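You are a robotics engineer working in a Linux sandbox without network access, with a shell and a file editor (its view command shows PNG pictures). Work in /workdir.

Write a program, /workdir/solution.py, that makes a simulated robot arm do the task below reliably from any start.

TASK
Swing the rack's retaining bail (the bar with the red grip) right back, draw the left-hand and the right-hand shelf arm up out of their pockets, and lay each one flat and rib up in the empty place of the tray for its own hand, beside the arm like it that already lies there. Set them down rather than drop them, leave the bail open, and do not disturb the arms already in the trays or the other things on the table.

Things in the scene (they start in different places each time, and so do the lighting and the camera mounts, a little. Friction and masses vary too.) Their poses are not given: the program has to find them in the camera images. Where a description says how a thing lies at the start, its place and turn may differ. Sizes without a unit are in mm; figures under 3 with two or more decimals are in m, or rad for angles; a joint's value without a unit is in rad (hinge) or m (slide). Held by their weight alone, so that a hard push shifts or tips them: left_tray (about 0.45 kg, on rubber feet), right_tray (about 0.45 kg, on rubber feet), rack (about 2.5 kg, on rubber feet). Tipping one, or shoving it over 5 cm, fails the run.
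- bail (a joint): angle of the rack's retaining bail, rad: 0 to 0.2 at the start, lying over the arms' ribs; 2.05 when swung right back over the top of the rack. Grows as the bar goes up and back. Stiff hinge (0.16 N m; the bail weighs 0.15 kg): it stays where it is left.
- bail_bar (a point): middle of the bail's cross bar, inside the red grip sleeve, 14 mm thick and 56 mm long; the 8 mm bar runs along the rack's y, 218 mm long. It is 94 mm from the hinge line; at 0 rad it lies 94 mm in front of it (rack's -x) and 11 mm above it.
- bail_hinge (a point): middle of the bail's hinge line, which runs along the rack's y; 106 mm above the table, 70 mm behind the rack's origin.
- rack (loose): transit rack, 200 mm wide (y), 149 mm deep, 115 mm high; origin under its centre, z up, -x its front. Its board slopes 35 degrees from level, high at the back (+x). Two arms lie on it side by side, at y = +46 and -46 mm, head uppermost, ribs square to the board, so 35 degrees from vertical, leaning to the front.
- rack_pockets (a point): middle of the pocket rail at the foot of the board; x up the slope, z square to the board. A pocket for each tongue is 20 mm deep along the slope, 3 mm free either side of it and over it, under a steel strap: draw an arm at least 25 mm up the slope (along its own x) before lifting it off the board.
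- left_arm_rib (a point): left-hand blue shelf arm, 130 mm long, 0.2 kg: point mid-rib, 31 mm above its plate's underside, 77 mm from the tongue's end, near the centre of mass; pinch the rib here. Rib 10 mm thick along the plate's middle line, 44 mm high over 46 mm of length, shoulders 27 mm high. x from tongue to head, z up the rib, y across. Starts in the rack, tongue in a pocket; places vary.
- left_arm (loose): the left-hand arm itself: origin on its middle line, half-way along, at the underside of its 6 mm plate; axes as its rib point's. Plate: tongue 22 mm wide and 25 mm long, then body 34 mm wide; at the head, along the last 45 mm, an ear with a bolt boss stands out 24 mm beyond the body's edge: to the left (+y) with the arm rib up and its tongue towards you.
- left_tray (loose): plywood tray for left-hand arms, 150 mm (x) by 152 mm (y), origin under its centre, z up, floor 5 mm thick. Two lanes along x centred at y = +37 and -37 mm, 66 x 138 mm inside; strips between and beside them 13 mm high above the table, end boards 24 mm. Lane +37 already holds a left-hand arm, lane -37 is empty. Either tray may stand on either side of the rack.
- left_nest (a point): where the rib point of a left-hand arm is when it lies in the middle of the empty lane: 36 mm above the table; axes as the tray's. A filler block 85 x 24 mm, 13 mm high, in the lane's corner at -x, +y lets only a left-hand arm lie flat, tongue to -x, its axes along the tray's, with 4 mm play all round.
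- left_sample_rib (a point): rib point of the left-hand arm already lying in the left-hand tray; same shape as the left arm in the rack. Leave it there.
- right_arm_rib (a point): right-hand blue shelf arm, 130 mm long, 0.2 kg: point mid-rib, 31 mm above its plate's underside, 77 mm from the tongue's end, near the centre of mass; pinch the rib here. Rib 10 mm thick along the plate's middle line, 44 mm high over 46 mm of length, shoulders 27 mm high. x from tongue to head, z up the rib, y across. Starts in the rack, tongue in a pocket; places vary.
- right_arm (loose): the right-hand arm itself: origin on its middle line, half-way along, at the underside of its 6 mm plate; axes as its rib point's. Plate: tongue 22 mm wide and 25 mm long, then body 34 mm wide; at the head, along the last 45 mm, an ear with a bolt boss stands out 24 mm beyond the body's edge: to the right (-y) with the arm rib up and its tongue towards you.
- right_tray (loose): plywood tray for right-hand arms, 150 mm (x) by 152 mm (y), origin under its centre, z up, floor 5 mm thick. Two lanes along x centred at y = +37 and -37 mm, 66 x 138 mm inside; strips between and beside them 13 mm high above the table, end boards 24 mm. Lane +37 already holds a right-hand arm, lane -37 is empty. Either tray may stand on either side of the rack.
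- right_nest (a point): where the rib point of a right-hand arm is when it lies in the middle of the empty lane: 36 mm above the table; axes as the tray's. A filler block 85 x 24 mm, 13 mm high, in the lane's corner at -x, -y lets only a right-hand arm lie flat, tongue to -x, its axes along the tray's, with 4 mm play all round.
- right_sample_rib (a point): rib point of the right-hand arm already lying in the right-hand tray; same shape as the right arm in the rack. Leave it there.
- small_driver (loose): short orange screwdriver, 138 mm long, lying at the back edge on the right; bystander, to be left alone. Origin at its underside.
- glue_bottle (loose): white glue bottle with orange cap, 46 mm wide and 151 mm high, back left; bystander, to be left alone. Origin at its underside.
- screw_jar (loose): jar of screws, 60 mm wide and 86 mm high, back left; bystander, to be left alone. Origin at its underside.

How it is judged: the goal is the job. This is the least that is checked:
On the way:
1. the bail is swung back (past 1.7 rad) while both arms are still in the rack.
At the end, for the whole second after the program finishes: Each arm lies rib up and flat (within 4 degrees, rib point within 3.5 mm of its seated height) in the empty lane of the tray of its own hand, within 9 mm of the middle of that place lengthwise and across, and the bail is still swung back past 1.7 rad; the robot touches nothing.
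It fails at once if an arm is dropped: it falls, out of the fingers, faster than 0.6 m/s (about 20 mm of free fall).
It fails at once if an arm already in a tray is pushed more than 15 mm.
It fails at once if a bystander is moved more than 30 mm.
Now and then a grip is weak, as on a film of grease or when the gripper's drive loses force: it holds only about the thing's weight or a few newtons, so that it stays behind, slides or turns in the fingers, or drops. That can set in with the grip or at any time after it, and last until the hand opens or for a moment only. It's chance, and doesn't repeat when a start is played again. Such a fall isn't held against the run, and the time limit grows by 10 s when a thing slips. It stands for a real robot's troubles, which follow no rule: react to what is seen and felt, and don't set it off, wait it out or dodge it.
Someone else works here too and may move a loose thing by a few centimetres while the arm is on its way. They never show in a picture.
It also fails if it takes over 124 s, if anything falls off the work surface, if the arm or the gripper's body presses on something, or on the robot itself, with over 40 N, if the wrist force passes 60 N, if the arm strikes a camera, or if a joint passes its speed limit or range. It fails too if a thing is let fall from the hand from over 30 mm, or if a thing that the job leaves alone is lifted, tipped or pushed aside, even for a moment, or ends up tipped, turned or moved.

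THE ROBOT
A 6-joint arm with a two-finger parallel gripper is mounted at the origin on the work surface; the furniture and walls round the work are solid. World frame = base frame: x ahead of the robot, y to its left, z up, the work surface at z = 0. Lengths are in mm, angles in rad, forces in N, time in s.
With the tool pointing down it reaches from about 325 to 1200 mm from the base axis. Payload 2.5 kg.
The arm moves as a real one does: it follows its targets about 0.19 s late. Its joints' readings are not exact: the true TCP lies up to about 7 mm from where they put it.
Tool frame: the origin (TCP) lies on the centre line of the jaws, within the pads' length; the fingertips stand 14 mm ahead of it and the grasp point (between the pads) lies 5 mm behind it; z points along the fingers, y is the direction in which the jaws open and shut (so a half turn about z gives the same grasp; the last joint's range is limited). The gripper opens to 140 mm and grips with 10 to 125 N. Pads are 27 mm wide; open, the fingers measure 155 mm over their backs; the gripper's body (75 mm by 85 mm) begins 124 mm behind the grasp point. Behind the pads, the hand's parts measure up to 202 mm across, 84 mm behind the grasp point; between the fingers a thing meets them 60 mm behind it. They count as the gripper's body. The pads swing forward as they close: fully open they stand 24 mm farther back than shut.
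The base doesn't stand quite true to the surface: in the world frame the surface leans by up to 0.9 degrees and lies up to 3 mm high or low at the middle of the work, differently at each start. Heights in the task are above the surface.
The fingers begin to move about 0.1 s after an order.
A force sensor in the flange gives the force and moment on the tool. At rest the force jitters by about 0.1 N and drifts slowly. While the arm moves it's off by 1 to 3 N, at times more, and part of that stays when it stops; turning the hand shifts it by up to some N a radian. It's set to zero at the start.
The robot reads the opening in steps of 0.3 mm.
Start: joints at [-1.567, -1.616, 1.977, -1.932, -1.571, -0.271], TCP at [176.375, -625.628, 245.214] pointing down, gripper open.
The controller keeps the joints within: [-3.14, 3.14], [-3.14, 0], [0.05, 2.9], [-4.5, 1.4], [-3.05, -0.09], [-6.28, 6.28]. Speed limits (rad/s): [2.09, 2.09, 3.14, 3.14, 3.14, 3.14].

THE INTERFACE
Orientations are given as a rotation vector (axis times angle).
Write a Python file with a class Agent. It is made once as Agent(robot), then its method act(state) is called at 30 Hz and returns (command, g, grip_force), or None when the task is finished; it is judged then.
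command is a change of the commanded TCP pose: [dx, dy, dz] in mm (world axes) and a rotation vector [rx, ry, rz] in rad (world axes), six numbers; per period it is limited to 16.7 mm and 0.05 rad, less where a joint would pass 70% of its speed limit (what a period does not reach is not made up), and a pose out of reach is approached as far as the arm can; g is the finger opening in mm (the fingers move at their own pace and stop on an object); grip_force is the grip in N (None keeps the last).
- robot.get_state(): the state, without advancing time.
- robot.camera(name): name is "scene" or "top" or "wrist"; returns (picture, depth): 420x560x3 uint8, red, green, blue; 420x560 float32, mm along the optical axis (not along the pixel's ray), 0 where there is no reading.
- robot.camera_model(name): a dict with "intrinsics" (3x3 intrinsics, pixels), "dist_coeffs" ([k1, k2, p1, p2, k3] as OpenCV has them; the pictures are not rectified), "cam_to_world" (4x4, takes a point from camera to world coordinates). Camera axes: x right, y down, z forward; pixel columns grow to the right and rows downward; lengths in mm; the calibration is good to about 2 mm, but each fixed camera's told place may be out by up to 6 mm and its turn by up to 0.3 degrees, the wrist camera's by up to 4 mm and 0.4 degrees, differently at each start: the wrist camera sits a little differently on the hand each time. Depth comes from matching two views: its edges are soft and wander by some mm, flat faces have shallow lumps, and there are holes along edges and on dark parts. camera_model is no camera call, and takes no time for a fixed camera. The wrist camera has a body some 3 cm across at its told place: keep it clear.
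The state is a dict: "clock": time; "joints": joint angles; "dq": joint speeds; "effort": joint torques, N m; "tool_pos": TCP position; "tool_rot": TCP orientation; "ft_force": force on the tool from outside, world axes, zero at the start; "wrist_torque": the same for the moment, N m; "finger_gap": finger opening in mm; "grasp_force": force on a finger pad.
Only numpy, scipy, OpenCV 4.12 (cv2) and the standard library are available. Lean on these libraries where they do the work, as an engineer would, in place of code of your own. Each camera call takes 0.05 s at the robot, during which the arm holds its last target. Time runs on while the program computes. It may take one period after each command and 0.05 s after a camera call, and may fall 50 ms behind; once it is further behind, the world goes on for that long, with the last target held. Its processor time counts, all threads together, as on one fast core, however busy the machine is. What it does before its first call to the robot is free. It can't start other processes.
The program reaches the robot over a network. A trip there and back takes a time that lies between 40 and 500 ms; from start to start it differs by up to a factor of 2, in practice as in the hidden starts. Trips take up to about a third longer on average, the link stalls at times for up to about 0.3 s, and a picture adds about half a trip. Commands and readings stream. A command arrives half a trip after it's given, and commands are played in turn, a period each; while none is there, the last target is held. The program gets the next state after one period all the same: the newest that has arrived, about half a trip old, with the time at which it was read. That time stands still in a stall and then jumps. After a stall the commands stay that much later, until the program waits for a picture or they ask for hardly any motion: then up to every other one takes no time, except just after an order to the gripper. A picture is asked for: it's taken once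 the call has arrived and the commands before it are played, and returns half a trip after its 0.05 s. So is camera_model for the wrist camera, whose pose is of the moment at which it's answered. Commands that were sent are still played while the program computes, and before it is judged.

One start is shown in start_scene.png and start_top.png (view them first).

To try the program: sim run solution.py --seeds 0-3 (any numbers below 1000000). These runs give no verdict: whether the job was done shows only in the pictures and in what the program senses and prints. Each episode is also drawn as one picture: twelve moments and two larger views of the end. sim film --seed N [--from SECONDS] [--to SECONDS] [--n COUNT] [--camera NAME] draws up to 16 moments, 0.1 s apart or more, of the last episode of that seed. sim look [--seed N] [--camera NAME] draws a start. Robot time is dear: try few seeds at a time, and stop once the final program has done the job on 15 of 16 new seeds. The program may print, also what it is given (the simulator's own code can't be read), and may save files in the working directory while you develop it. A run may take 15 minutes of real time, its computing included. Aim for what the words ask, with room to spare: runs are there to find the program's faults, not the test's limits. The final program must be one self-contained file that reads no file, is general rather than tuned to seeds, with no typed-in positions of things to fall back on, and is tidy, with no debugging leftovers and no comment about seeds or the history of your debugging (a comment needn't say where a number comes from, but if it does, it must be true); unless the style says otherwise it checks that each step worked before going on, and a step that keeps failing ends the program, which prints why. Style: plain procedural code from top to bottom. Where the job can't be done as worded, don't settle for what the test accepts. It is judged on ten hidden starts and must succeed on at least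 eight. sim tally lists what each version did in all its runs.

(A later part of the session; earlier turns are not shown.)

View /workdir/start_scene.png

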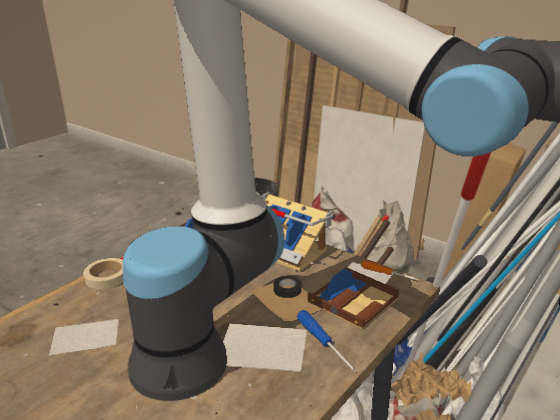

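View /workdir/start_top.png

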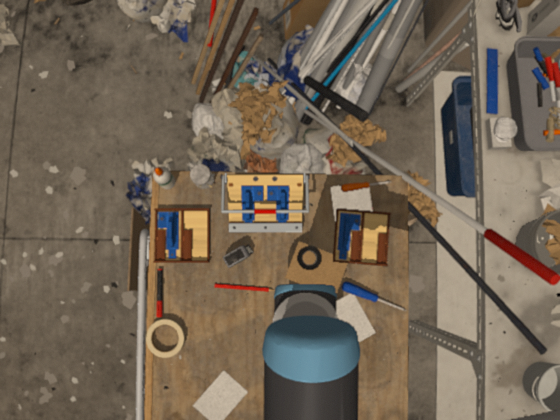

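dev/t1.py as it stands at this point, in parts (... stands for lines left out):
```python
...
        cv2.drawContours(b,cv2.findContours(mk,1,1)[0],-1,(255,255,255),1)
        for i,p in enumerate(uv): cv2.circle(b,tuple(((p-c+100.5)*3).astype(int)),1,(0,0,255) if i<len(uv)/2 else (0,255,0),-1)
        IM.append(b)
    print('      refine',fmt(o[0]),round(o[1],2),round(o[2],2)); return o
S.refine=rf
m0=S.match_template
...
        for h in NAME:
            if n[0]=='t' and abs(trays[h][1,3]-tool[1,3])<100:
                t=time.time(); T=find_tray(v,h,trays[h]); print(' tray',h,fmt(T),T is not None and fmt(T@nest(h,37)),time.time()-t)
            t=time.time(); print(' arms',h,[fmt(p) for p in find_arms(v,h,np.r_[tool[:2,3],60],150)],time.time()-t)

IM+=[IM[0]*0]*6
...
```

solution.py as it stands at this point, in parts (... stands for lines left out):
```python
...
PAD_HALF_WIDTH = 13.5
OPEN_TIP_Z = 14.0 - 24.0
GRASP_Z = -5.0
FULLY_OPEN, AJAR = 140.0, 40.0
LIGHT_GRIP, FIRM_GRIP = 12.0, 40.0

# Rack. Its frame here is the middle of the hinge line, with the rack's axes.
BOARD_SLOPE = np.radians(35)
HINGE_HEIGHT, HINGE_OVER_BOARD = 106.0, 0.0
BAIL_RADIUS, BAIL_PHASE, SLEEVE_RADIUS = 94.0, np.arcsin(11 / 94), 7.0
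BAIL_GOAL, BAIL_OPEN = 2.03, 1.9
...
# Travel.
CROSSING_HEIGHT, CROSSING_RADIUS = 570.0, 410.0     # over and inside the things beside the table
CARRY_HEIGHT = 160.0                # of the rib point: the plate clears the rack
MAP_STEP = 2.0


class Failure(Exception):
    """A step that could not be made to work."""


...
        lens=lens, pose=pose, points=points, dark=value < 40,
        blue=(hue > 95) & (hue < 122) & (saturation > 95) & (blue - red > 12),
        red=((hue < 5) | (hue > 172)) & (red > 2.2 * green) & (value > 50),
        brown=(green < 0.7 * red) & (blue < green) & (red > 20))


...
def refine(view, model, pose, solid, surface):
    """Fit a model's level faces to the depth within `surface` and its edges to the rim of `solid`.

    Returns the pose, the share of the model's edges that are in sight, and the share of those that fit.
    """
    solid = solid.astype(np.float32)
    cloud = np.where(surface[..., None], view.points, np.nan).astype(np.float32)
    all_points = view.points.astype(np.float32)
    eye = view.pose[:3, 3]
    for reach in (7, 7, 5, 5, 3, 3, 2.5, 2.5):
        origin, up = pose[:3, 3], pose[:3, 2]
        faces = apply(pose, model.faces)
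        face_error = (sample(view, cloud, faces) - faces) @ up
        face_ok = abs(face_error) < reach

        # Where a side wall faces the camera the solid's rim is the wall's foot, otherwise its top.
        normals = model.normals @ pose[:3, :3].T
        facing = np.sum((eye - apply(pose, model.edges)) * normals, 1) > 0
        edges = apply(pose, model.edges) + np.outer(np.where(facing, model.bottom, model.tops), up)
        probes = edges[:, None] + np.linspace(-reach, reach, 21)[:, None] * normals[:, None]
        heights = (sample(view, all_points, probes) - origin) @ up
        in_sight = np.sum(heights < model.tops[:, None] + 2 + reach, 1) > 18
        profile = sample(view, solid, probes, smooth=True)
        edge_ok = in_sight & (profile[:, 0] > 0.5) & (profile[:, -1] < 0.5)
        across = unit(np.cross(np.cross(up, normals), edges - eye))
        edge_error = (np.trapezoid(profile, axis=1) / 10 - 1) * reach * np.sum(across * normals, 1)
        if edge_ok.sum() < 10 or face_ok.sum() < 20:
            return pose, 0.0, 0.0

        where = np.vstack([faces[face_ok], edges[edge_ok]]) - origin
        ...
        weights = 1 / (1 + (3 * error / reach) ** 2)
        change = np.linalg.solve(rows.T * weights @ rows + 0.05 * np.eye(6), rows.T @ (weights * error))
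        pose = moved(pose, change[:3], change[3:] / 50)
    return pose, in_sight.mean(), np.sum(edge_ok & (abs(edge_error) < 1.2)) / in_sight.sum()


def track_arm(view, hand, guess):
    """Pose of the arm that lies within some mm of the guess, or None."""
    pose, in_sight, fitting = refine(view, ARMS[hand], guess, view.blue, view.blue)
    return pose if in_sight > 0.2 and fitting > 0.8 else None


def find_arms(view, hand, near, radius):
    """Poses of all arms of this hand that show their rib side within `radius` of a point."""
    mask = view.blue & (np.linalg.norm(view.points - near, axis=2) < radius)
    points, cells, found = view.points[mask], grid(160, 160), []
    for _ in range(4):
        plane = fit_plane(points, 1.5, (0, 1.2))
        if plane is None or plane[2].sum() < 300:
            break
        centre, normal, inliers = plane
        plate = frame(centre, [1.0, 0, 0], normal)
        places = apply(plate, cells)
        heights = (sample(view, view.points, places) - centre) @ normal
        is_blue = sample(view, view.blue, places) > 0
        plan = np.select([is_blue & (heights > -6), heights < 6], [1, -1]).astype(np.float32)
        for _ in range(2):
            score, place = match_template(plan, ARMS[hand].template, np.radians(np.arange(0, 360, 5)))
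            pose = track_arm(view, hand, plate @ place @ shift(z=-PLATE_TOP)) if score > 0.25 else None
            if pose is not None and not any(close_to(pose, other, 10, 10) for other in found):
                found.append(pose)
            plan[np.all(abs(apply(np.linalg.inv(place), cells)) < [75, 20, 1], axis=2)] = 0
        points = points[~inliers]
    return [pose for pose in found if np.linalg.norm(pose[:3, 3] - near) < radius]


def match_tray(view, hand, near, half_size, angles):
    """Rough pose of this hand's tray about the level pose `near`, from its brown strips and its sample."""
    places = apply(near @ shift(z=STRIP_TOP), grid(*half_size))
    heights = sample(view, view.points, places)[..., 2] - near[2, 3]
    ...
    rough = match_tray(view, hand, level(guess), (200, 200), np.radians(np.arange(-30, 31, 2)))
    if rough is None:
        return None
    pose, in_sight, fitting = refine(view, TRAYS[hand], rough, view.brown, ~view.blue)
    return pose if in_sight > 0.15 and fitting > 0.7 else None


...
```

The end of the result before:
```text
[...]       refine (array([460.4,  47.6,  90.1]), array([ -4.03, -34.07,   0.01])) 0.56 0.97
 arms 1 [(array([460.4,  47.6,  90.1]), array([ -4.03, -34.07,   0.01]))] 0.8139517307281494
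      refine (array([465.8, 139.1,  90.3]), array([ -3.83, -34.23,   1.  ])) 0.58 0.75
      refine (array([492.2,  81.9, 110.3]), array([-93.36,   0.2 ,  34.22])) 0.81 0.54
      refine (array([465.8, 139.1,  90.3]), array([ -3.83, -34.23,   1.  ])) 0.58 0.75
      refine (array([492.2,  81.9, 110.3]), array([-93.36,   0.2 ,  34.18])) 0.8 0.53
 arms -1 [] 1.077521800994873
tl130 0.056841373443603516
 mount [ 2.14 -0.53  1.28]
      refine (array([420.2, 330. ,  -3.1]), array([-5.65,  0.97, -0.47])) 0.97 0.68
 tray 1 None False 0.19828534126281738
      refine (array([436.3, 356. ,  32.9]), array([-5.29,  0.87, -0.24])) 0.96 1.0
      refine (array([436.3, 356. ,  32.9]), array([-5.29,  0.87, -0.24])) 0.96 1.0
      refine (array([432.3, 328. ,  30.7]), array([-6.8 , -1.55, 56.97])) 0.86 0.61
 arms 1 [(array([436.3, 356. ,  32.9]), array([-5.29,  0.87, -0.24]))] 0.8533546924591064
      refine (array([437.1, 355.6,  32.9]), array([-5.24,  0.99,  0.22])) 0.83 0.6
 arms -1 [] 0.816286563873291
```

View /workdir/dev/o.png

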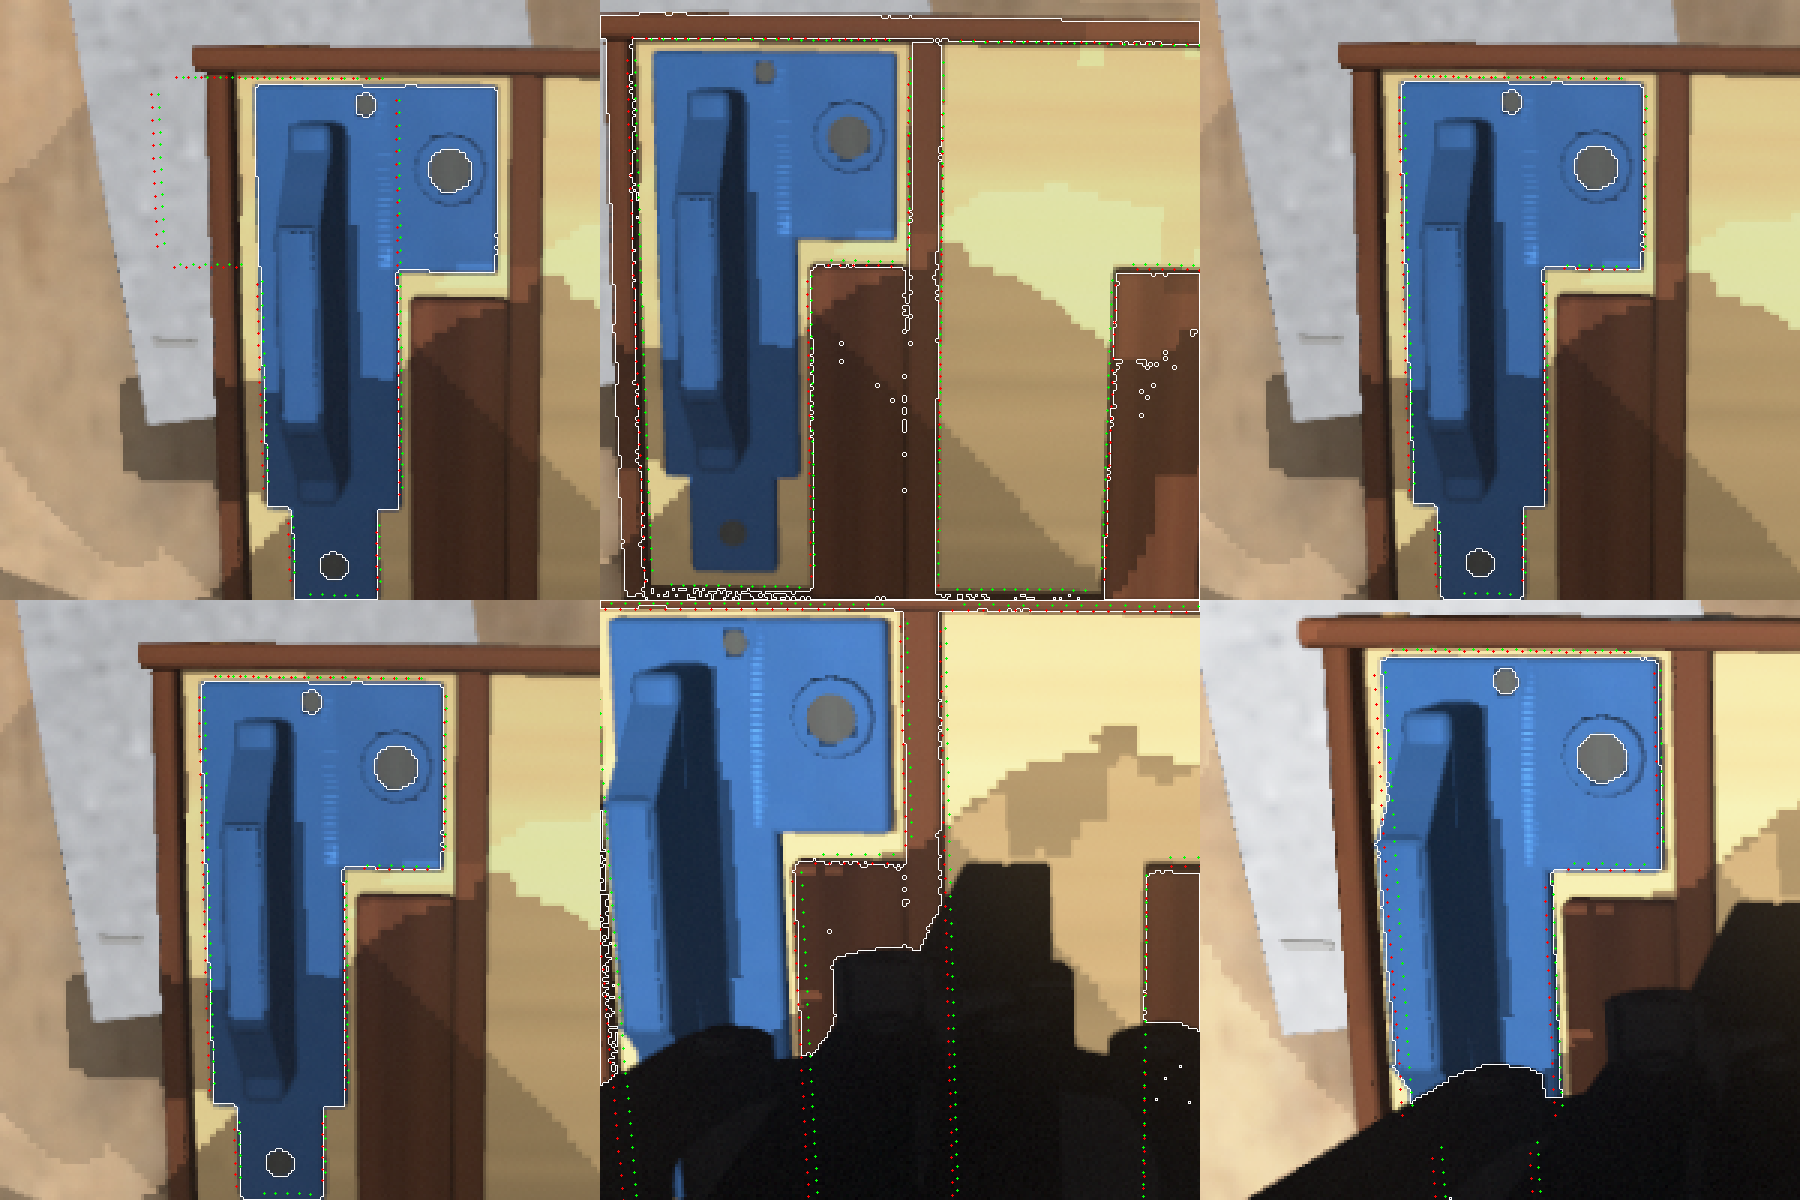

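```bash
cd /workdir; python3 - <<'E'
s=open('solution.py').read()
s=s.replace("HINGE_HEIGHT, HINGE_OVER_BOARD = 106.0, 0.0","HINGE_HEIGHT, HINGE_OVER_BOARD = 106.0, -4.8")
s=s.replace("MAP_STEP = 2.0\n","""
# Vision.
MAP_STEP = 2.0
MASK_SHRINK = 0.6                   # pixels by which a colour mask falls short of a thing's rim
""")
s=s.replace("brown=(green < 0.7 * red) & (blue < green) & (red > 20))","brown=((green < 0.7 * red) & (blue < red)) | (value < 35))")
s=s.replace("""        face_error = (sample(view, cloud, faces) - faces) @ up
        face_ok = abs(face_error) < reach
""","""        face_error = (sample(view, cloud, faces) - faces) @ up
        face_ok = (abs(face_error) < reach) & (sample(view, surface, faces) > 0)
""")
s=s.replace("""    solid = solid.astype(np.float32)
    cloud = np.where(surface[..., None], view.points, np.nan).astype(np.float32)
    all_points = view.points.astype(np.float32)
""","""    solid, surface, cloud = (image.astype(np.float32) for image in (solid, surface, view.points))
""").replace("sample(view, all_points, probes)","sample(view, cloud, probes)")
s=s.replace("""        edge_error = (np.trapezoid(profile, axis=1) / 10 - 1) * reach * np.sum(across * normals, 1)
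""","""        edge_error = (np.trapezoid(profile, axis=1) / 10 - 1) * reach * np.sum(across * normals, 1)
        edge_error += MASK_SHRINK * np.linalg.norm(edges - eye, axis=1) / view.lens.matrix[0, 0]
""")
s=s.replace("""    return pose, in_sight.mean(), np.sum(edge_ok & (abs(edge_error) < 1.2)) / in_sight.sum()
""","""    edges_fitting = np.sum(edge_ok & (abs(edge_error) < 1.3)) / in_sight.sum()
    faces_fitting = np.sum(face_ok & (abs(face_error) < 1.8)) / np.sum(face_error < reach)
    return pose, in_sight.mean(), edges_fitting, faces_fitting
""").replace("return pose, 0.0, 0.0","return pose, 0.0, 0.0, 0.0")
s=s.replace("Returns the pose, the share of the model's edges that are in sight, and the share of those that fit.","Returns the pose, the share of the edges in sight, and the shares of the edges and faces in sight that fit.")
s=s.replace("""    pose, in_sight, fitting = refine(view, ARMS[hand], guess, view.blue, view.blue)
    return pose if in_sight > 0.2 and fitting > 0.8 else None""","""    pose, in_sight, edges, faces = refine(view, ARMS[hand], guess, view.blue, view.blue)
    return pose if in_sight > 0.2 and edges > 0.72 and faces > 0.75 else None""")
s=s.replace("""    pose, in_sight, fitting = refine(view, TRAYS[hand], rough, view.brown, ~view.blue)
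    return pose if in_sight > 0.15 and fitting > 0.7 else None""","""    pose, in_sight, edges, faces = refine(view, TRAYS[hand], rough, view.brown, ~view.blue)
    return pose if in_sight > 0.15 and edges > 0.65 and faces > 0.5 else None""")
a=s.index("def find_arms"); b=s.index("def match_tray")
s=s[:a]+'''def find_arms(view, hand, near, radius):
    """Yield the poses of the arms of this hand that show their rib side within `radius` of a point."""
    points = view.points[view.blue & (np.linalg.norm(view.points - near, axis=2) < radius + 50)]
    cells = grid(radius + 100, radius + 100)
    for _ in range(4):
        plane = fit_plane(points, 1.5, (0, 1.2))
        if plane is None or plane[2].sum() < 300:
            return
        centre, normal, inliers = plane
        plate = frame(near + normal * ((centre - near) @ normal), [1.0, 0, 0], normal)
        places = apply(plate, cells)
        heights = (sample(view, view.points, places) - centre) @ normal
        is_blue = sample(view, view.blue, places) > 0
        plan = np.select([is_blue & (heights > -6), heights < 6], [1, -1]).astype(np.float32)
        for _ in range(3):
            score, place = match_template(plan, ARMS[hand].template, np.radians(np.arange(0, 360, 6)))
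            if score < 0.25:
                break
            pose = track_arm(view, hand, plate @ place @ shift(z=-PLATE_TOP))
            if pose is not None:
                yield pose
            plan[np.all(abs(apply(np.linalg.inv(place), cells)) < [60, 12, 1], axis=2)] = 0
        points = points[~inliers]


'''+s[b:]
s+='''

# ---------------------------------------------------------------- motion and looking

def tool_pose(state):
    return shift(*state["tool_pos"]) @ turn(*state["tool_rot"])


def step(rig, pose):
    command = np.concatenate(between(rig.target, pose))
    rig.target = pose
    yield command, rig.opening, rig.grip


def hold(rig, seconds):
    for _ in range(round(seconds * RATE)):
        yield from step(rig, rig.target)


def ease(seconds):
    """Shares of the way, one per period, of a motion that starts and ends gently."""
    periods = int(np.ceil(seconds * RATE))
    return 0.5 - 0.5 * np.cos(np.pi * np.arange(1, periods + 1) / periods)


def line(start, goal, speed):
    """Poses along a straight line, with `speed` as the top speed."""
    translation, rotation = between(start, goal)
    length = np.linalg.norm(translation)
    seconds = max(np.pi / 2 * max(length / speed, np.linalg.norm(rotation) / 1.0), np.sqrt(length / 200), 0.1)
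    return [moved(start, share * translation, share * rotation) for share in ease(seconds)]


def move(rig, goal, speed=280):
    for pose in line(rig.target, goal, speed):
        yield from step(rig, pose)


def arrived(rig, mm):
    return close_to(tool_pose(rig.state), rig.target, mm, mm / 3)


def settle(rig):
    """Wait for the arm to reach its target, and make up for any part of the way the controller cut."""
    for _ in range(3):
        yield from hold(rig, 0.4)
        for _ in range(2 * RATE):
            if arrived(rig, 0.8):
                return
            yield from step(rig, rig.target)
        goal, rig.target = rig.target, tool_pose(rig.state)
        yield from move(rig, goal, 100)
    raise Failure("the robot does not reach its target")


def feel_along(rig, path, limit):
    """Follow a path, from rest, until the force on the tool has changed by `limit`. True if it did."""
    at_rest = rig.state["ft_force"]
    for count, pose in enumerate(path + [path[-1]] * (2 * RATE)):
        yield from step(rig, pose)
        if np.linalg.norm(rig.state["ft_force"] - at_rest) > limit:
            yield from move(rig, tool_pose(rig.state))
            return True
        if count >= len(path) and arrived(rig, 0.3):
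            break
    return False


def open_hand(rig):
    rig.opening = AJAR
    for _ in range(3 * RATE):
        yield from step(rig, rig.target)
        if abs(rig.state["finger_gap"] - AJAR) < 6:
            return
    raise Failure("the hand does not open")


def holds(rig, thickness):
    return abs(rig.state["finger_gap"] - thickness) < 4


def pinch(rig, thickness, force):
    """Close the hand. True if it then holds something of this thickness."""
    rig.opening, rig.grip = 0.0, force
    steady = 0
    for _ in range(3 * RATE):
        gap, clock = rig.state["finger_gap"], rig.state["clock"]
        yield from step(rig, rig.target)
        stopped = gap < AJAR - 10 and abs(rig.state["finger_gap"] - gap) < 0.4
        steady = steady + rig.state["clock"] - clock if stopped else 0
        if steady > 0.25:
            break
    return holds(rig, thickness)


def look(rig):
    """A wrist camera view, taken at rest."""
    yield from settle(rig)
    picture, depth = rig.robot.camera("wrist")
    rig.state = rig.robot.get_state()
    tool = tool_pose(rig.state)
    view = make_view(picture, depth, rig.lens, tool @ rig.mount)
    if not rig.calibrated and rig.state["finger_gap"] > FULLY_OPEN - 2:
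        error = mount_error(view, tool, rig.state["finger_gap"])
        if error is not None:
            rig.mount, rig.calibrated = shift(*-error) @ rig.mount, True
            view = make_view(picture, depth, rig.lens, tool @ rig.mount)
    return view


def pointing_down(pose):
    """The tool pose at `pose` with the fingers along its -z and the camera on its +x side."""
    return pose @ turn(x=np.pi)


def rise(rig, height):
    """Go straight up, if need be, to this height."""
    if rig.target[2, 3] < height:
        yield from move(rig, shift(z=height - rig.target[2, 3]) @ rig.target)


# ---------------------------------------------------------------- the steps of the job

def survey(rig):
    """Rough places of the rack and the trays, from the top camera."""
    model = rig.robot.camera_model("top")
    lens = camera_lens(model)
    for _ in range(TRIES):
        view = make_view(*rig.robot.camera("top"), lens, model["cam_to_world"])
        rack = find_rack(view, 4.0)
        if rack is None:
            continue
        table = level(rack.hinge) @ shift(-110, 0, -HINGE_HEIGHT)
        angles = np.radians(np.arange(0, 360, 6))
        trays = {hand: match_tray(view, hand, table, (230, 460), angles) for hand in NAME}
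        if all(tray is not None for tray in trays.values()) and not close_to(*trays.values(), 150, 181):
            return rack, trays
    raise Failure("the top camera does not show the rack and both trays")


def cross_to_table(rig, rack):
    """Climb, and swing in close to the base, clear of what stands between the start and the table."""
    yield from move(rig, shift(z=CROSSING_HEIGHT - rig.target[2, 3]) @ rig.target, 400)
    start, end = (np.arctan2(pose[1, 3], pose[0, 3]) for pose in (rig.target, rack.hinge))
    bearing = start + (end - start) / 3
    waypoint = rig.target.copy()
    waypoint[:2, 3] = CROSSING_RADIUS * np.cos(bearing), CROSSING_RADIUS * np.sin(bearing)
    yield from move(rig, waypoint, 400)


def bail_grasp(hinge, angle):
    """Tool pose, upright with the jaws across the bar, that holds the sleeve at this angle of the bail."""
    x, z = BAIL_RADIUS * np.array([-np.cos(angle + BAIL_PHASE), np.sin(angle + BAIL_PHASE)])
    return pointing_down(hinge @ shift(x, 0, z) @ turn(z=-np.pi / 2)) @ shift(z=10)


def look_at_rack(rig):
    for _ in range(TRIES):
        view = yield from look(rig)
        rack = find_rack(view, 1.5)
        if rack is not None:
            return rack, view
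        yield from move(rig, shift(z=40) @ rig.target)
    raise Failure("the wrist camera does not show the rack and its bail")


def open_bail(rig, rack):
    """Swing the bail right back. Returns the rack, and the view that shows it open."""
    for _ in range(TRIES):
        rig.opening = FULLY_OPEN
        for _ in range(TRIES):
            aimed_at = bail_grasp(rack.hinge, rack.angle)
            yield from move(rig, aimed_at @ shift(z=-80))
            rack, _ = yield from look_at_rack(rig)
            grasp = bail_grasp(rack.hinge, rack.angle)
            if close_to(grasp, aimed_at, 12, 4):
                break
        rig.opening = AJAR
        yield from move(rig, grasp @ shift(z=-45))
        yield from settle(rig)
        blocked = yield from feel_along(rig, line(rig.target, grasp, 70), 12)
        if not blocked and (yield from pinch(rig, 2 * SLEEVE_RADIUS, LIGHT_GRIP)):
            sweep = BAIL_GOAL - rack.angle
            arc = [bail_grasp(rack.hinge, rack.angle + share * sweep) for share in ease(1 + 1.5 * abs(sweep))]
            yield from feel_along(rig, arc, 18)
        yield from open_hand(rig)

        overview = pointing_down(rack.hinge @ shift(-45, 0, 150))
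        yield from rise(rig, overview[2, 3] - 20)
        rig.opening = FULLY_OPEN
        yield from move(rig, overview)
        rack, view = yield from look_at_rack(rig)
        if rack.angle > BAIL_OPEN:
            return rack, view
        print(f"the bail stands at only {rack.angle:.2f} rad; trying again")
    raise Failure("the bail does not swing back")


def rib_grasp(arm):
    """Tool pose that pinches the rib at its rib point, leaning from the rib towards upright."""
    lean = np.clip(np.arcsin(arm[2, 0]), -MAX_LEAN, MAX_LEAN)
    return pointing_down(arm @ turn(y=lean)) @ shift(z=-GRASP_Z)


def spot_arm(view, hand, guess, trays, radius=70):
    """The arm to be moved, about the guess; never the one that belongs in the tray's full lane."""
    def is_sample(pose):
        if np.linalg.norm(pose[:3, 3] - trays[hand][:3, 3]) > 130:
            return False
        tray = find_tray(view, hand, trays[hand])
        if tray is None:
            return close_to(pose, trays[hand] @ nest(hand, LANE_Y), 40, 20)
        trays[hand] = tray
        return close_to(pose, tray @ nest(hand, LANE_Y), 12, 10)

    pose = track_arm(view, hand, guess)
    if pose is not None and not is_sample(pose):
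        return pose
    return next((pose for pose in find_arms(view, hand, guess[:3, 3], radius) if not is_sample(pose)), None)


def search(rig, hand, places, trays):
    """Look for an arm from high above each of some level poses."""
    rig.opening = FULLY_OPEN
    for place in places:
        place = shift(z=50 - place[2, 3]) @ place
        yield from rise(rig, 240)
        yield from move(rig, pointing_down(place @ shift(z=190)))
        arm = spot_arm((yield from look(rig)), hand, place, trays, 160)
        if arm is not None:
            return arm
    raise Failure(f"the {NAME[hand]} arm is not to be seen lying rib up")


def see_in_hand(rig, view, hand, in_hand):
    """The arm's pose in the tool frame, or None if it is not between the fingers."""
    tool = tool_pose(rig.state)
    arm = track_arm(view, hand, tool @ in_hand)
    candidates = [arm] if arm is not None else find_arms(view, hand, tool[:3, 3], 40)
    for arm in candidates:
        seen = np.linalg.inv(tool) @ arm
        if holds(rig, RIB_THICKNESS) and abs(seen[1, 3]) < 5 and np.linalg.norm(seen[:3, 3]) < 55:
            return seen
    return None


def pick(rig, hand, arm, trays):
    """Pinch the arm's rib, draw it from its pocket and lift it. Returns its pose in the hand, or None."""
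    rig.opening = LOOK_OPENING
    hover = rib_grasp(arm) @ shift(z=-70)
    if not close_to(rig.target, hover, 50, 20):
        height = max(hover[2, 3], CARRY_HEIGHT)
        yield from rise(rig, height - 10)
        yield from move(rig, shift(z=height - hover[2, 3]) @ hover)
    for _ in range(TRIES):
        aimed_at = arm
        yield from move(rig, rib_grasp(arm) @ shift(z=-70))
        arm = spot_arm((yield from look(rig)), hand, arm, trays)
        if arm is None:
            return None
        if close_to(arm, aimed_at, 8, 4):
            break

    rig.opening = AJAR
    grasp = rib_grasp(arm)
    in_hand = np.linalg.inv(grasp) @ arm
    yield from move(rig, grasp @ shift(z=-40))
    yield from settle(rig)
    blocked = yield from feel_along(rig, line(rig.target, grasp, 60), 12)
    held = not blocked and (yield from pinch(rig, RIB_THICKNESS, FIRM_GRIP))

    if held and abs(np.arcsin(arm[2, 0]) - BOARD_SLOPE) < 0.12:
        drawn = arm @ shift(DRAW, 0, 0.8) @ np.linalg.inv(in_hand)
        yield from feel_along(rig, line(rig.target, drawn, 40), 18)
        in_hand = see_in_hand(rig, (yield from look(rig)), hand, in_hand)
        travel = 0 if in_hand is None else (np.linalg.inv(arm) @ rig.target @ in_hand)[0, 3]
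        held = travel > DRAW - 4
        if not held:
            yield from move(rig, shift(*-arm[:3, 0] * max(travel - 2, 0)) @ rig.target, 30)
            yield from settle(rig)
    if not held:
        yield from open_hand(rig)
        yield from move(rig, rig.target @ shift(z=-60))
        return None

    lifted = level(rig.target @ in_hand)
    lifted[:2, 3] += 55 * arm[:2, 2]
    lifted[2, 3] = CARRY_HEIGHT
    yield from move(rig, lifted @ np.linalg.inv(in_hand), 150)
    return in_hand


def place(rig, hand, in_hand, trays):
    """Carry the held arm over its lane, line it up by sight, set it down and let go."""
    def over_nest(height):
        return trays[hand] @ nest(hand) @ shift(z=height) @ np.linalg.inv(in_hand)

    yield from move(rig, over_nest(CARRY_HEIGHT - nest(hand)[2, 3]), 250)
    height = 62
    for _ in range(2 * TRIES):
        if not holds(rig, RIB_THICKNESS):
            return False
        yield from move(rig, over_nest(height), 150)
        view = yield from look(rig)
        seen, tray = see_in_hand(rig, view, hand, in_hand), find_tray(view, hand, trays[hand])
        if seen is not None:
            in_hand = seen
        if tray is None:
            height += 25
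            continue
        trays[hand] = tray
        if close_to(rig.target, over_nest(height), 3 if height < 30 else 10, 3):
            if height < 30:
                break
            height = 26
    else:
        raise Failure(f"the {NAME[hand]} arm cannot be lined up with its lane")

    rig.grip = LIGHT_GRIP
    yield from move(rig, over_nest(height - 3))
    yield from settle(rig)
    blocked = yield from feel_along(rig, line(rig.target, over_nest(2.0), 20), 6)
    if not blocked:
        creep = [over_nest(gap) for gap in np.arange(2.0, -2.0, -3.0 / RATE)]
        yield from feel_along(rig, creep, 3)
    yield from open_hand(rig)
    yield from move(rig, shift(z=70) @ rig.target, 150)
    return True


def is_seated(hand, arm, tray):
    error = np.linalg.inv(tray @ nest(hand)) @ arm
    return np.all(abs(error[:3, 3]) < [6, 6, 2]) and tilt(error) < np.radians(2.5) and error[0, 0] > 0.99


def transfer(rig, hand, arm, rack, trays):
    """Bring one arm from wherever it lies into its lane, and see that it lies there."""
    for _ in range(TRIES + 1):
        in_hand = yield from pick(rig, hand, arm, trays)
        placed = in_hand is not None and (yield from place(rig, hand, in_hand, trays))
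        rig.opening = LOOK_OPENING
        lane, board = trays[hand] @ nest(hand), level(rack.hinge) @ shift(x=-80)
        seen = spot_arm((yield from look(rig)), hand, lane if placed else arm, trays)
        if seen is None:
            midway = moved(board, between(board, lane)[0] / 2, np.zeros(3))
            places = [board, midway, level(lane)]
            places.sort(key=lambda pose: np.linalg.norm(pose[:2, 3] - rig.target[:2, 3]))
            seen = yield from search(rig, hand, places, trays)
        arm = seen
        if is_seated(hand, arm, trays[hand]):
            print(f"the {NAME[hand]} arm lies in its lane")
            return
        print(f"the {NAME[hand]} arm is not in its lane yet; taking it again")
    raise Failure(f"the {NAME[hand]} arm could not be laid in its lane")


def job(rig):
    try:
        rig.target = tool_pose(rig.state)
        model = rig.robot.camera_model("wrist")
        rig.lens, rig.mount = camera_lens(model), np.linalg.inv(rig.target) @ model["cam_to_world"]
        rack, trays = survey(rig)
        yield from cross_to_table(rig, rack)
        rack, view = yield from open_bail(rig, rack)

        board = level(rack.hinge) @ shift(-80, 0, -15)
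        arms = {hand: next(find_arms(view, hand, board[:3, 3], 60), None) for hand in NAME}
        for hand, arm in arms.items():
            if arm is None:
                arm = yield from search(rig, hand, [board], trays)
            yield from transfer(rig, hand, arm, rack, trays)
        print("done")
    except Failure as failure:
        print(f"giving up: {failure}")


class Agent:
    def __init__(self, robot):
        self.rig = SimpleNamespace(robot=robot, state=None, target=None, opening=FULLY_OPEN, grip=LIGHT_GRIP,
                                   lens=None, mount=None, calibrated=False)
        self.steps = job(self.rig)

    def act(self, state):
        self.rig.state = state
        return next(self.steps, None)
'''
s=s.replace("FULLY_OPEN, AJAR = 140.0, 40.0","FULLY_OPEN, LOOK_OPENING, AJAR = 140.0, 90.0, 40.0")
open('solution.py','w').write(s)
t=open('dev/t1.py').read()
t=t.replace("round(o[1],2),round(o[2],2))","np.round(o[1:],2))").replace("np.r_[tool[:2,3],60],150","np.r_[tool[:2,3],60],70")
open('dev/t1.py','w').write(t)
E
cat > dev/hook.py <<'E'


# ======== development logging
import os as _os, pickle as _pk, time as _tm, inspect as _ins
_D='/workdir/dev/runs/%d_%d'%(_tm.time()*10,_os.getpid()); _os.makedirs(_D,exist_ok=True)
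_L=[]; _R=[None]; _N=[0]; _F=open(_D+'/log.txt','w'); _S=open(_D+'/states.pkl','wb')
def _fmt(p):
    if isinstance(p,np.ndarray) and p.shape==(4,4): return '<%.1f %.1f %.1f | %.1f %.1f %.1f>'%(*p[:3,3],*Rotation.from_matrix(p[:3,:3]).as_euler('ZYX',True))
    if isinstance(p,SimpleNamespace): return _fmt((p.hinge,p.angle,p.radius)) if hasattr(p,'hinge') else 'ns'
    if isinstance(p,(tuple,list)): return ' '.join(map(_fmt,p))
    if isinstance(p,dict): return _fmt(list(p.values()))
    if isinstance(p,(float,np.floating)): return '%.2f'%p
    if isinstance(p,np.ndarray): return str(p.round(2))
    return str(p)
def _p(*a): _F.write('%6.2f '%_R[0].state['clock']+' '.join(map(_fmt,a))+'\n'); _F.flush()
def _wrap(n):
    f=globals()[n]
    if _ins.isgeneratorfunction(f):
        def g(*a,**k):
            i=len(_L); r=yield from f(*a,**k); st=_R[0].state
            x=''
            if len(_L)>i:
                F=np.array([s['ft_force'] for s in _L[i:]]); F=F-F[0]; x='peakF %s gap %.1f gf %.1f q3 %.2f'%(F[np.linalg.norm(F,axis=1).argmax()].round(1),st['finger_gap'],st['grasp_force'],max(s['joints'][2] for s in _L[i:]))
            _p(n,'->',r,x,'z %.2f'%st['tool_pos'][2]); return r
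    else:
        def g(*a,**k):
            r=f(*a,**k)
            if n=='is_seated': _p(n,r,np.linalg.inv(a[2]@nest(a[0]))@a[1])
            else: _p('   ',n,r)
            return r
    globals()[n]=g
for _n in 'refine find_rack match_tray mount_error feel_along pinch open_hand see_in_hand is_seated pick place open_bail search'.split(): _wrap(_n)
_mv=make_view
def make_view(picture,depth,lens,pose):
    _N[0]+=1; _p('VIEW',_N[0],tool_pose(_R[0].state),'dq %.4f'%abs(_R[0].state['dq']).max())
    _pk.dump((picture,depth,lens.matrix,lens.distortion,pose,_R[0].state),open(_D+'/v%02d.pkl'%_N[0],'wb'))
    return _mv(picture,depth,lens,pose)
_A=Agent
class Agent(_A):
    def act(self,state):
        if _R[0] is None: print(_D)
        _R[0]=self.rig; _L.append(state); r=_A.act(self,state)
        _pk.dump((state,self.rig.target,self.rig.opening,self.rig.grip),_S)
        if len(_L)%15==0 or r is None: _S.flush()
        return r
E
cat > dev/run.sh <<'E'
#!/bin/bash
cd /workdir; cat solution.py $2 dev/hook.py > dev/logged.py; sim run dev/logged.py --seeds $1
E
chmod +x dev/run.sh
OMP_NUM_THREADS=1 python3 dev/t1.py | grep -v match
```

```text
import 0.9230825901031494
top 0.05705904960632324
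 rack ((array([541.4,  89.8, 106.8]), array([-2.53,  0.71,  0.07])), np.float64(0.039120294253841545), np.float64(91.6171143406475)) 0.03779339790344238
 tray 1 (array([414. , 333.7,   0.8]), array([-2.53,  0.  ,  0.  ])) 0.6576330661773682
 tray -1 (array([ 404.9, -190.4,    0.8]), array([-2.53,  0.  ,  0.  ])) 0.5886731147766113
tr130 0.05119800567626953
 mount [ 2.36 -0.59 -1.14]
      refine (array([ 427.7, -144.1,   34.9]), array([-0.81,  0.86,  0.03])) [0.87 0.33 0.67]
      refine (array([ 425.3, -159.7,   34.9]), array([-15.  ,   0.88,   0.04])) [0.67 0.31 0.66]
      refine (array([ 427.8, -144.2,   35. ]), array([-0.67,  0.85,  0.31])) [0.88 0.33 0.66]
      refine (array([ 431.7, -112.4,   31.6]), array([179.5 ,  -0.81,  66.05])) [0.99 0.13 0.44]
      refine (array([ 431.1, -125.2,   68.1]), array([ -9.96,   4.64, -67.08])) [0.96 0.2  0.23]
      refine (array([ 430.1, -126.6,   66.8]), array([ -8.43,   4.2 , -65.02])) [0.97 0.17 0.22]
      refine (array([ 459.7, -184.9,   11.7]), array([ 86.53, -71.72,   1.82])) [0.6  0.6  0.28]
      refine (array([ 430.4, -185.4,   12.1]), array([116.13, -66.95, -31.62])) [0.6  0.27 0.44]
      refine (array([ 427.8, -144.1,   34.9]), array([-0.82,  0.89, -0.08])) [0.85 0.34 0.66]
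      refine (array([ 427.8, -158.4,   34.9]), array([-18.07,   0.95,   0.3 ])) [0.7  0.21 0.63]
      refine (array([ 427.8, -144.2,   34.9]), array([-0.69,  0.86,  0.23])) [0.86 0.34 0.66]
 arms 1 [] 1.5303988456726074
      refine (array([ 412. , -192.3,   -1.1]), array([-0.52,  0.79,  0.34])) [0.98 0.5  0.98]
 tray -1 None False 0.18374133110046387
      refine (array([ 427.5, -144.7,   35. ]), array([-1.24,  0.9 ,  0.43])) [0.82 0.74 0.93]
      refine (array([ 427.5, -144.7,   35. ]), array([-1.24,  0.9 ,  0.43])) [0.82 0.74 0.93]
      refine (array([ 427.5, -144.7,   35. ]), array([-1.24,  0.9 ,  0.43])) [0.82 0.74 0.93]
      refine (array([ 426.2, -113.3,   32.9]), array([ -1.95,   1.14, -66.77])) [0.99 0.2  0.47]
      refine (array([ 449.3, -122.4,   50. ]), array([-166.57,  -33.87,   61.09])) [0. 0. 0.]
      refine (array([ 439.2, -121.7,   46.1]), array([-175.35,  -14.35,   62.1 ])) [0. 0. 0.]
      refine (array([ 422.9, -184.1,   19.3]), array([-6.08,  3.72, 44.09])) [0. 0. 0.]
      refine (array([ 458.6, -185.5,   20.2]), array([-48.95,  55.63,  30.31])) [0. 0. 0.]
      refine (array([ 408.3, -182.1,    8.1]), array([ 90.15, -73.74,  -0.87])) [0.59 0.28 0.43]
      refine (array([ 427.5, -144.7,   35. ]), array([-1.23,  0.9 ,  0.42])) [0.83 0.74 0.94]
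      refine (array([ 427.5, -144.7,   35. ]), array([-1.23,  0.9 ,  0.42])) [0.83 0.74 0.94]
      refine (array([ 427.5, -144.7,   35. ]), array([-1.23,  0.9 ,  0.42])) [0.83 0.74 0.94]
 arms -1 [(array([ 427.5, -144.7,   35. ]), array([-1.24,  0.9 ,  0.43])), (array([ 427.5, -144.7,   35. ]), array([-1.24,  0.9 ,  0.43])), (array([ 427.5, -144.7,   35. ]), array([-1.24,  0.9 ,  0.43])), (array([ 427.5, -144.7,   35. ]), array([-1.23,  0.9 ,  0.42])), (array([ 427.5, -144.7,   35. ]), array([-1.23,  0.9 ,  0.42])), (array([ 427.5, -144.7,   35. ]), array([-1.23,  0.9 ,  0.42]))] 1.3706612586975098
tr80 0.05005240440368652
      refine (array([ 431.6, -155.5,   35.1]), array([-27.76,   0.76,   0.02])) [0.54 0.14 0.6 ]
      refine (array([ 425.9, -144.1,   35.2]), array([175.63,  -0.95,  -0.97])) [0. 0. 0.]
      refine (array([ 462.3, -180.8,   -0.5]), array([ 67.29, -76.94,  27.71])) [0.44 0.39 0.44]
      refine (array([ 439.5, -183.3,    3.1]), array([ 80.55, -77.06,  10.36])) [0. 0. 0.]
      refine (array([ 457.2, -178.9,   -6. ]), array([ 32.69, -77.03,  58.92])) [0.5  0.42 0.65]
      refine (array([ 390.4, -177.5,   17.1]), array([ 0.07,  0.02, 71.05])) [0. 0. 0.]
      refine (array([ 461.8, -178.1,    8.9]), array([ 70.8 , -75.86,  20.86])) [0.5  0.25 0.48]
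      refine (array([ 425. , -194.9,   -7.1]), array([-2.98, -1.22, 67.75])) [0. 0. 0.]
      refine (array([ 450.2, -184.9,    3.7]), array([ 87.07, -74.13,   5.35])) [0.49 0.27 0.46]
 arms 1 [] 1.3283119201660156
      refine (array([ 412. , -193.3,   -0.8]), array([-0.61,  0.91,  0.39])) [0.53 0.71 0.98]
 tray -1 (array([ 412. , -193.3,   -0.8]), array([-0.61,  0.91,  0.39])) (array([ 425.1, -144.7,   35.4]), array([-0.61,  0.91,  0.39])) 0.17656469345092773
      refine (array([ 427.6, -143.6,   35. ]), array([-0.97,  0.62,  0.23])) [0.39 0.8  0.96]
      refine (array([ 427.6, -143.6,   35. ]), array([-0.98,  0.62,  0.19])) [0.39 0.8  0.96]
      refine (array([ 427.6, -143.6,   35. ]), array([-0.98,  0.62,  0.19])) [0.39 0.8  0.96]
      refine (array([ 458.2, -181.7,   15.3]), array([-57.21,  67.53,  25.34])) [0. 0. 0.]
      refine (array([ 434.3, -183.1,   17.9]), array([122.79, -67.53, -25.34])) [0. 0. 0.]
      refine (array([ 432.4, -181.3,    5.8]), array([ 90.  , -71.05,   0.08])) [0. 0. 0.]
      refine (array([ 464.6, -180.3,    9.7]), array([-39.06,  61.6 ,  45.13])) [0. 0. 0.]
      refine (array([ 422.4, -183.3,    0.1]), array([163.77, -39.29, -65.2 ])) [0. 0. 0.]
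      refine (array([ 423. , -186.4,   13.2]), array([-2.98, -1.22, 67.75])) [0. 0. 0.]
      refine (array([ 387. , -168.6,   51.3]), array([177.02,   1.22, -67.75])) [0. 0. 0.]
 arms -1 [(array([ 427.6, -143.6,   35. ]), array([-0.97,  0.62,  0.23])), (array([ 427.6, -143.6,   35. ]), array([-0.98,  0.62,  0.19])), (array([ 427.6, -143.6,   35. ]), array([-0.98,  0.62,  0.19]))] 1.2570405006408691
tr230 0.03824329376220703
      refine (array([ 428.3, -144.7,   35. ]), array([-1.8 ,  1.07, -0.41])) [0.81 0.17 0.67]
      refine (array([ 426.2, -159.5,   35.2]), array([-14.57,   0.93,  -0.09])) [0.67 0.29 0.66]
      refine (array([ 428.5, -142.4,   34.9]), array([-0.17,  1.21, -1.06])) [0.84 0.33 0.63]
      refine (array([ 431.7, -111.9,   32.5]), array([-179.11,   -4.32,   68.72])) [0. 0. 0.]
      refine (array([ 438.1, -124.8,   62.9]), array([  0.09,  22.62, -64.54])) [0.99 0.09 0.26]
      refine (array([ 449.7, -125.4,   58.2]), array([ -0.07,  22.94, -62.83])) [0.9  0.15 0.25]
      refine (array([ 428.4, -143. ,   35. ]), array([-0.54,  1.15, -0.85])) [0.82 0.33 0.64]
      refine (array([ 426.3, -160.3,   35.2]), array([-14.35,   0.97,  -0.21])) [0.66 0.28 0.64]
      refine (array([ 421.9, -177.2,   31.8]), array([-7.92, -1.13, 59.22])) [0.76 0.34 0.3 ]
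      refine (array([ 445.2, -187.2,    3.1]), array([-106.43,   68.36,  -11.98])) [0. 0. 0.]
      refine (array([ 441.7, -179.9,   22. ]), array([146.45, -53.41, -55.9 ])) [0. 0. 0.]
 arms 1 [] 1.2636306285858154
      refine (array([ 412. , -193.2,   -0.7]), array([-0.68,  0.96,  0.4 ])) [0.84 0.54 0.95]
 tray -1 None False 0.156630277633667
      refine (array([ 427.8, -144.1,   35.1]), array([-1.11,  0.96,  0.16])) [0.82 0.61 0.93]
      refine (array([ 427.8, -144.1,   35.1]), array([-1.11,  0.96,  0.16])) [0.82 0.61 0.93]
      refine (array([ 427.8, -144.1,   35.1]), array([-1.11,  0.96,  0.16])) [0.82 0.61 0.93]
      refine (array([ 434.4, -118.3,   45.3]), array([-169.73,  -25.42,   62.74])) [0. 0. 0.]
      refine (array([ 430.7, -117.9,   45.7]), array([ -7.13,   5.76, -69.  ])) [0.89 0.19 0.26]
      refine (array([ 427.8, -144.2,   35.1]), array([-1.12,  0.95,  0.23])) [0.82 0.59 0.92]
      refine (array([ 427.8, -144.2,   35.1]), array([-1.12,  0.95,  0.23])) [0.82 0.59 0.92]
      refine (array([ 427.8, -144.2,   35.1]), array([-1.12,  0.95,  0.23])) [0.82 0.59 0.92]
      refine (array([ 423.1, -167.1,   37.9]), array([-1.9 , -4.84, 47.42])) [0.72 0.67 0.39]
      refine (array([ 462.3, -189.6,    5. ]), array([-62.61,  61.04,  20.96])) [0. 0. 0.]
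      refine (array([ 411.5, -179.1,    8.1]), array([ 74.14, -74.64,  16.47])) [0.59 0.26 0.69]
 arms -1 [] 1.4992761611938477
rack230 0.030490398406982422
 mount [ 2.28 -0.43 -0.87]
 rack ((array([544.7,  88.3, 102.1]), array([-3.03,  0.97, -0.09])), np.float64(0.19612322184476905), np.float64(93.7714590471313)) 0.04604029655456543
      refine (array([458.7,  46.5,  88.9]), array([ -2.9 , -34.04,  -0.48])) [0.77 0.57 0.94]
      refine (array([466.7, 127.4,  90.8]), array([-24.02, -32.91,  10.73])) [0.62 0.2  0.61]
      refine (array([458.7,  46.5,  88.9]), array([ -2.9 , -34.04,  -0.48])) [0.77 0.57 0.94]
      refine (array([491.8,  99.8, 109.2]), array([ 86.82,  -0.07, -33.32])) [0.9  0.5  0.72]
      refine (array([491.8,  99.8, 109.3]), array([ 86.82,  -0.06, -33.32])) [0.9  0.5  0.72]
      refine (array([458.7,  46.5,  89. ]), array([ -2.94, -34.01,  -0.45])) [0.77 0.57 0.95]
      refine (array([465. , 127.6,  90.1]), array([-23.95, -32.52,  10.64])) [0.58 0.18 0.62]
      refine (array([458.7,  46.5,  89. ]), array([ -2.94, -34.01,  -0.45])) [0.77 0.57 0.95]
 arms 1 [] 1.0891025066375732
      refine (array([464.1, 139.8,  88.8]), array([ -3.66, -34.17,  -0.28])) [0.72 0.6  0.94]
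      refine (array([461. ,  57.3,  90.2]), array([ 19.3 , -31.78, -12.01])) [0.61 0.19 0.61]
      refine (array([464.1, 139.8,  88.8]), array([ -3.66, -34.17,  -0.28])) [0.72 0.6  0.94]
      refine (array([490.9,  82.5, 109.3]), array([-93.33,   0.19,  33.37])) [0.88 0.49 0.71]
      refine (array([464.1, 139.7,  88.8]), array([ -3.72, -34.15,  -0.24])) [0.73 0.62 0.94]
      refine (array([461.6,  57.4,  90.6]), array([ 19.18, -31.68, -12.09])) [0.62 0.22 0.6 ]
      refine (array([464.1, 139.8,  88.8]), array([ -3.7 , -34.16,  -0.28])) [0.73 0.61 0.94]
 arms -1 [] 0.9182093143463135
rackt 0.02773261070251465
 mount [ 2.43 -0.59 -1.41]
 rack ((array([545.7,  88.6, 102.5]), array([-3.09,  0.95, -0.03])), np.float64(0.19759916085388152), np.float64(93.96741290940989)) 0.06091046333312988
      refine (array([460. ,  47.5,  89.8]), array([ -3.33, -33.95,  -0.49])) [0.73 0.78 0.94]
      refine (array([465.2, 126.3,  90.1]), array([-23.03, -32.67,  10.63])) [0.63 0.24 0.66]
      refine (array([460. ,  47.5,  89.8]), array([ -3.33, -33.95,  -0.49])) [0.73 0.78 0.94]
      refine (array([460. ,  47.4,  89.8]), array([ -3.32, -33.96,  -0.46])) [0.73 0.76 0.94]
      refine (array([465.8, 125.2,  90.5]), array([-24.8 , -32.39,  11.58])) [0.62 0.26 0.64]
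      refine (array([460. ,  47.4,  89.8]), array([ -3.32, -33.96,  -0.46])) [0.73 0.76 0.94]
 arms 1 [(array([460. ,  47.5,  89.8]), array([ -3.33, -33.95,  -0.49])), (array([460. ,  47.5,  89.8]), array([ -3.33, -33.95,  -0.49])), (array([460. ,  47.4,  89.8]), array([ -3.32, -33.96,  -0.46])), (array([460. ,  47.4,  89.8]), array([ -3.32, -33.96,  -0.46]))] 1.0244948863983154
      refine (array([465.3, 138.7,  89.5]), array([ -3.2 , -34.18,   0.01])) [0.73 0.76 0.95]
      refine (array([463.2,  60.4,  91.3]), array([ 17.76, -31.92, -11.53])) [0.58 0.2  0.67]
      refine (array([465.3, 138.7,  89.5]), array([ -3.2 , -34.18,   0.01])) [0.73 0.76 0.95]
      refine (array([465.3, 138.7,  89.4]), array([ -3.21, -34.2 ,   0.01])) [0.73 0.78 0.94]
      refine (array([461.8,  59.4,  90.5]), array([ 16.53, -32.25, -10.56])) [0.65 0.25 0.68]
      refine (array([465.3, 138.7,  89.4]), array([ -3.21, -34.2 ,   0.01])) [0.73 0.78 0.94]
 arms -1 [(array([465.3, 138.7,  89.5]), array([ -3.2 , -34.18,   0.01])), (array([465.3, 138.7,  89.5]), array([ -3.2 , -34.18,   0.01])), (array([465.3, 138.7,  89.4]), array([ -3.21, -34.2 ,   0.01])), (array([465.3, 138.7,  89.4]), array([ -3.21, -34.2 ,   0.01]))] 0.9731204509735107
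rackt2 0.03666853904724121
 rack ((array([546. ,  92.9, 102.7]), array([-3.21,  0.94, -0.01])), np.float64(0.19639506479138724), np.float64(93.85789041407813)) 0.058249473571777344
      refine (array([460. ,  48.2,  89.9]), array([ -4.29, -34.07,   0.11])) [0.53 0.8  0.96]
      refine (array([492.7,  99.9, 109.9]), array([ 86.63,  -0.05, -34.91])) [0.82 0.44 0.73]
      refine (array([492.7,  99.9, 109.9]), array([ 86.63,  -0.07, -34.87])) [0.82 0.44 0.73]
      refine (array([460. ,  48.2,  89.9]), array([ -4.29, -34.06,   0.11])) [0.53 0.8  0.96]
      refine (array([492.7,  99.9, 109.9]), array([ 86.63,  -0.06, -34.86])) [0.82 0.44 0.73]
      refine (array([489.4, 101.7, 107.6]), array([ 80.92,  -4.04, -34.61])) [0.82 0.21 0.77]
 arms 1 [(array([460. ,  48.2,  89.9]), array([ -4.29, -34.07,   0.11])), (array([460. ,  48.2,  89.9]), array([ -4.29, -34.06,   0.11]))] 0.9537951946258545
      refine (array([465.5, 139.6,  90.3]), array([ -3.73, -33.96,   0.97])) [0.62 0.66 0.97]
      refine (array([492. ,  82.3, 110.1]), array([-93.37,   0.19,  34.1 ])) [0.84 0.53 0.78]
      refine (array([485.1,  82.9, 105.6]), array([-93.16,  -0.21,  34.61])) [0.76 0.37 0.76]
      refine (array([465.5, 139.6,  90.3]), array([ -3.73, -33.96,   0.97])) [0.62 0.66 0.97]
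      refine (array([492. ,  82.3, 110.1]), array([-93.37,   0.19,  34.11])) [0.84 0.53 0.78]
      refine (array([485.2,  82.9, 105.6]), array([-93.16,  -0.2 ,  34.58])) [0.76 0.37 0.76]
 arms -1 [] 1.0150694847106934
tl130 0.05156731605529785
 mount [ 2.14 -0.53  1.28]
      refine (array([420.6, 329.7,  -3.1]), array([-5.62,  0.97, -0.48])) [0.96 0.47 0.96]
 tray 1 None False 0.17395544052124023
      refine (array([437.1, 356.5,  32.9]), array([-4.89,  0.96, -0.52])) [0.88 0.65 0.96]
      refine (array([437.1, 356.5,  32.9]), array([-4.89,  0.96, -0.52])) [0.88 0.65 0.96]
      refine (array([437.1, 356.5,  32.9]), array([-4.89,  0.96, -0.52])) [0.88 0.65 0.96]
      refine (array([431.7, 324.4,  28.7]), array([-7.04,  0.94, 67.04])) [0.98 0.39 0.42]
      refine (array([437.6, 329.4,  39.9]), array([176.71,  -4.84, -73.66])) [0.91 0.27 0.27]
      refine (array([442.1, 388.7,  29.4]), array([178.88,  -3.63,  67.64])) [0. 0. 0.]
      refine (array([441.2, 371.9,  65.6]), array([-10.76,   4.82, -64.16])) [0.93 0.25 0.21]
      refine (array([478.2, 405.1,   2.2]), array([86.86, 50.38,  8.61])) [0.35 0.39 0.31]
      refine (array([431.8, 328.1,  30.7]), array([-6.99, -1.25, 58.05])) [0.88 0.56 0.39]
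      refine (array([430.9, 330.3,  37.9]), array([174.64,   1.72, -76.7 ])) [0.85 0.25 0.43]
 arms 1 [] 1.4692347049713135
      refine (array([437.8, 356. ,  32.8]), array([-4.65,  1.04, -0.01])) [0.82 0.47 0.71]
      refine (array([440.9, 368.5,  32.8]), array([13.12,  0.99,  0.37])) [0.83 0.2  0.62]
      refine (array([437.8, 356. ,  32.8]), array([-4.65,  1.04, -0.01])) [0.82 0.47 0.71]
      refine (array([427.6, 328.3,  35.4]), array([  0.41, -14.77,  71.47])) [0.89 0.13 0.35]
      refine (array([433.6, 323.6,  28.7]), array([174.82,  -1.39, -66.85])) [0.97 0.36 0.41]
      refine (array([441.3, 383.8,  38.8]), array([-166.11,  -25.7 ,   58.53])) [0.95 0.15 0.38]
      refine (array([471.2, 392.1,  16.6]), array([-74.22, -51.19, -25.91])) [0.58 0.25 0.22]
      refine (array([437. , 377.5,  55.1]), array([171.59,   8.84,  66.29])) [0. 0. 0.]
      refine (array([432.4, 332.2,  30.7]), array([-3.01, -4.17, 60.13])) [0.73 0.29 0.5 ]
      refine (array([432.5, 323.6,  19.7]), array([-178.94,   16.78,  -58.19])) [0.57 0.24 0.35]
 arms -1 [] 1.4309232234954834
```

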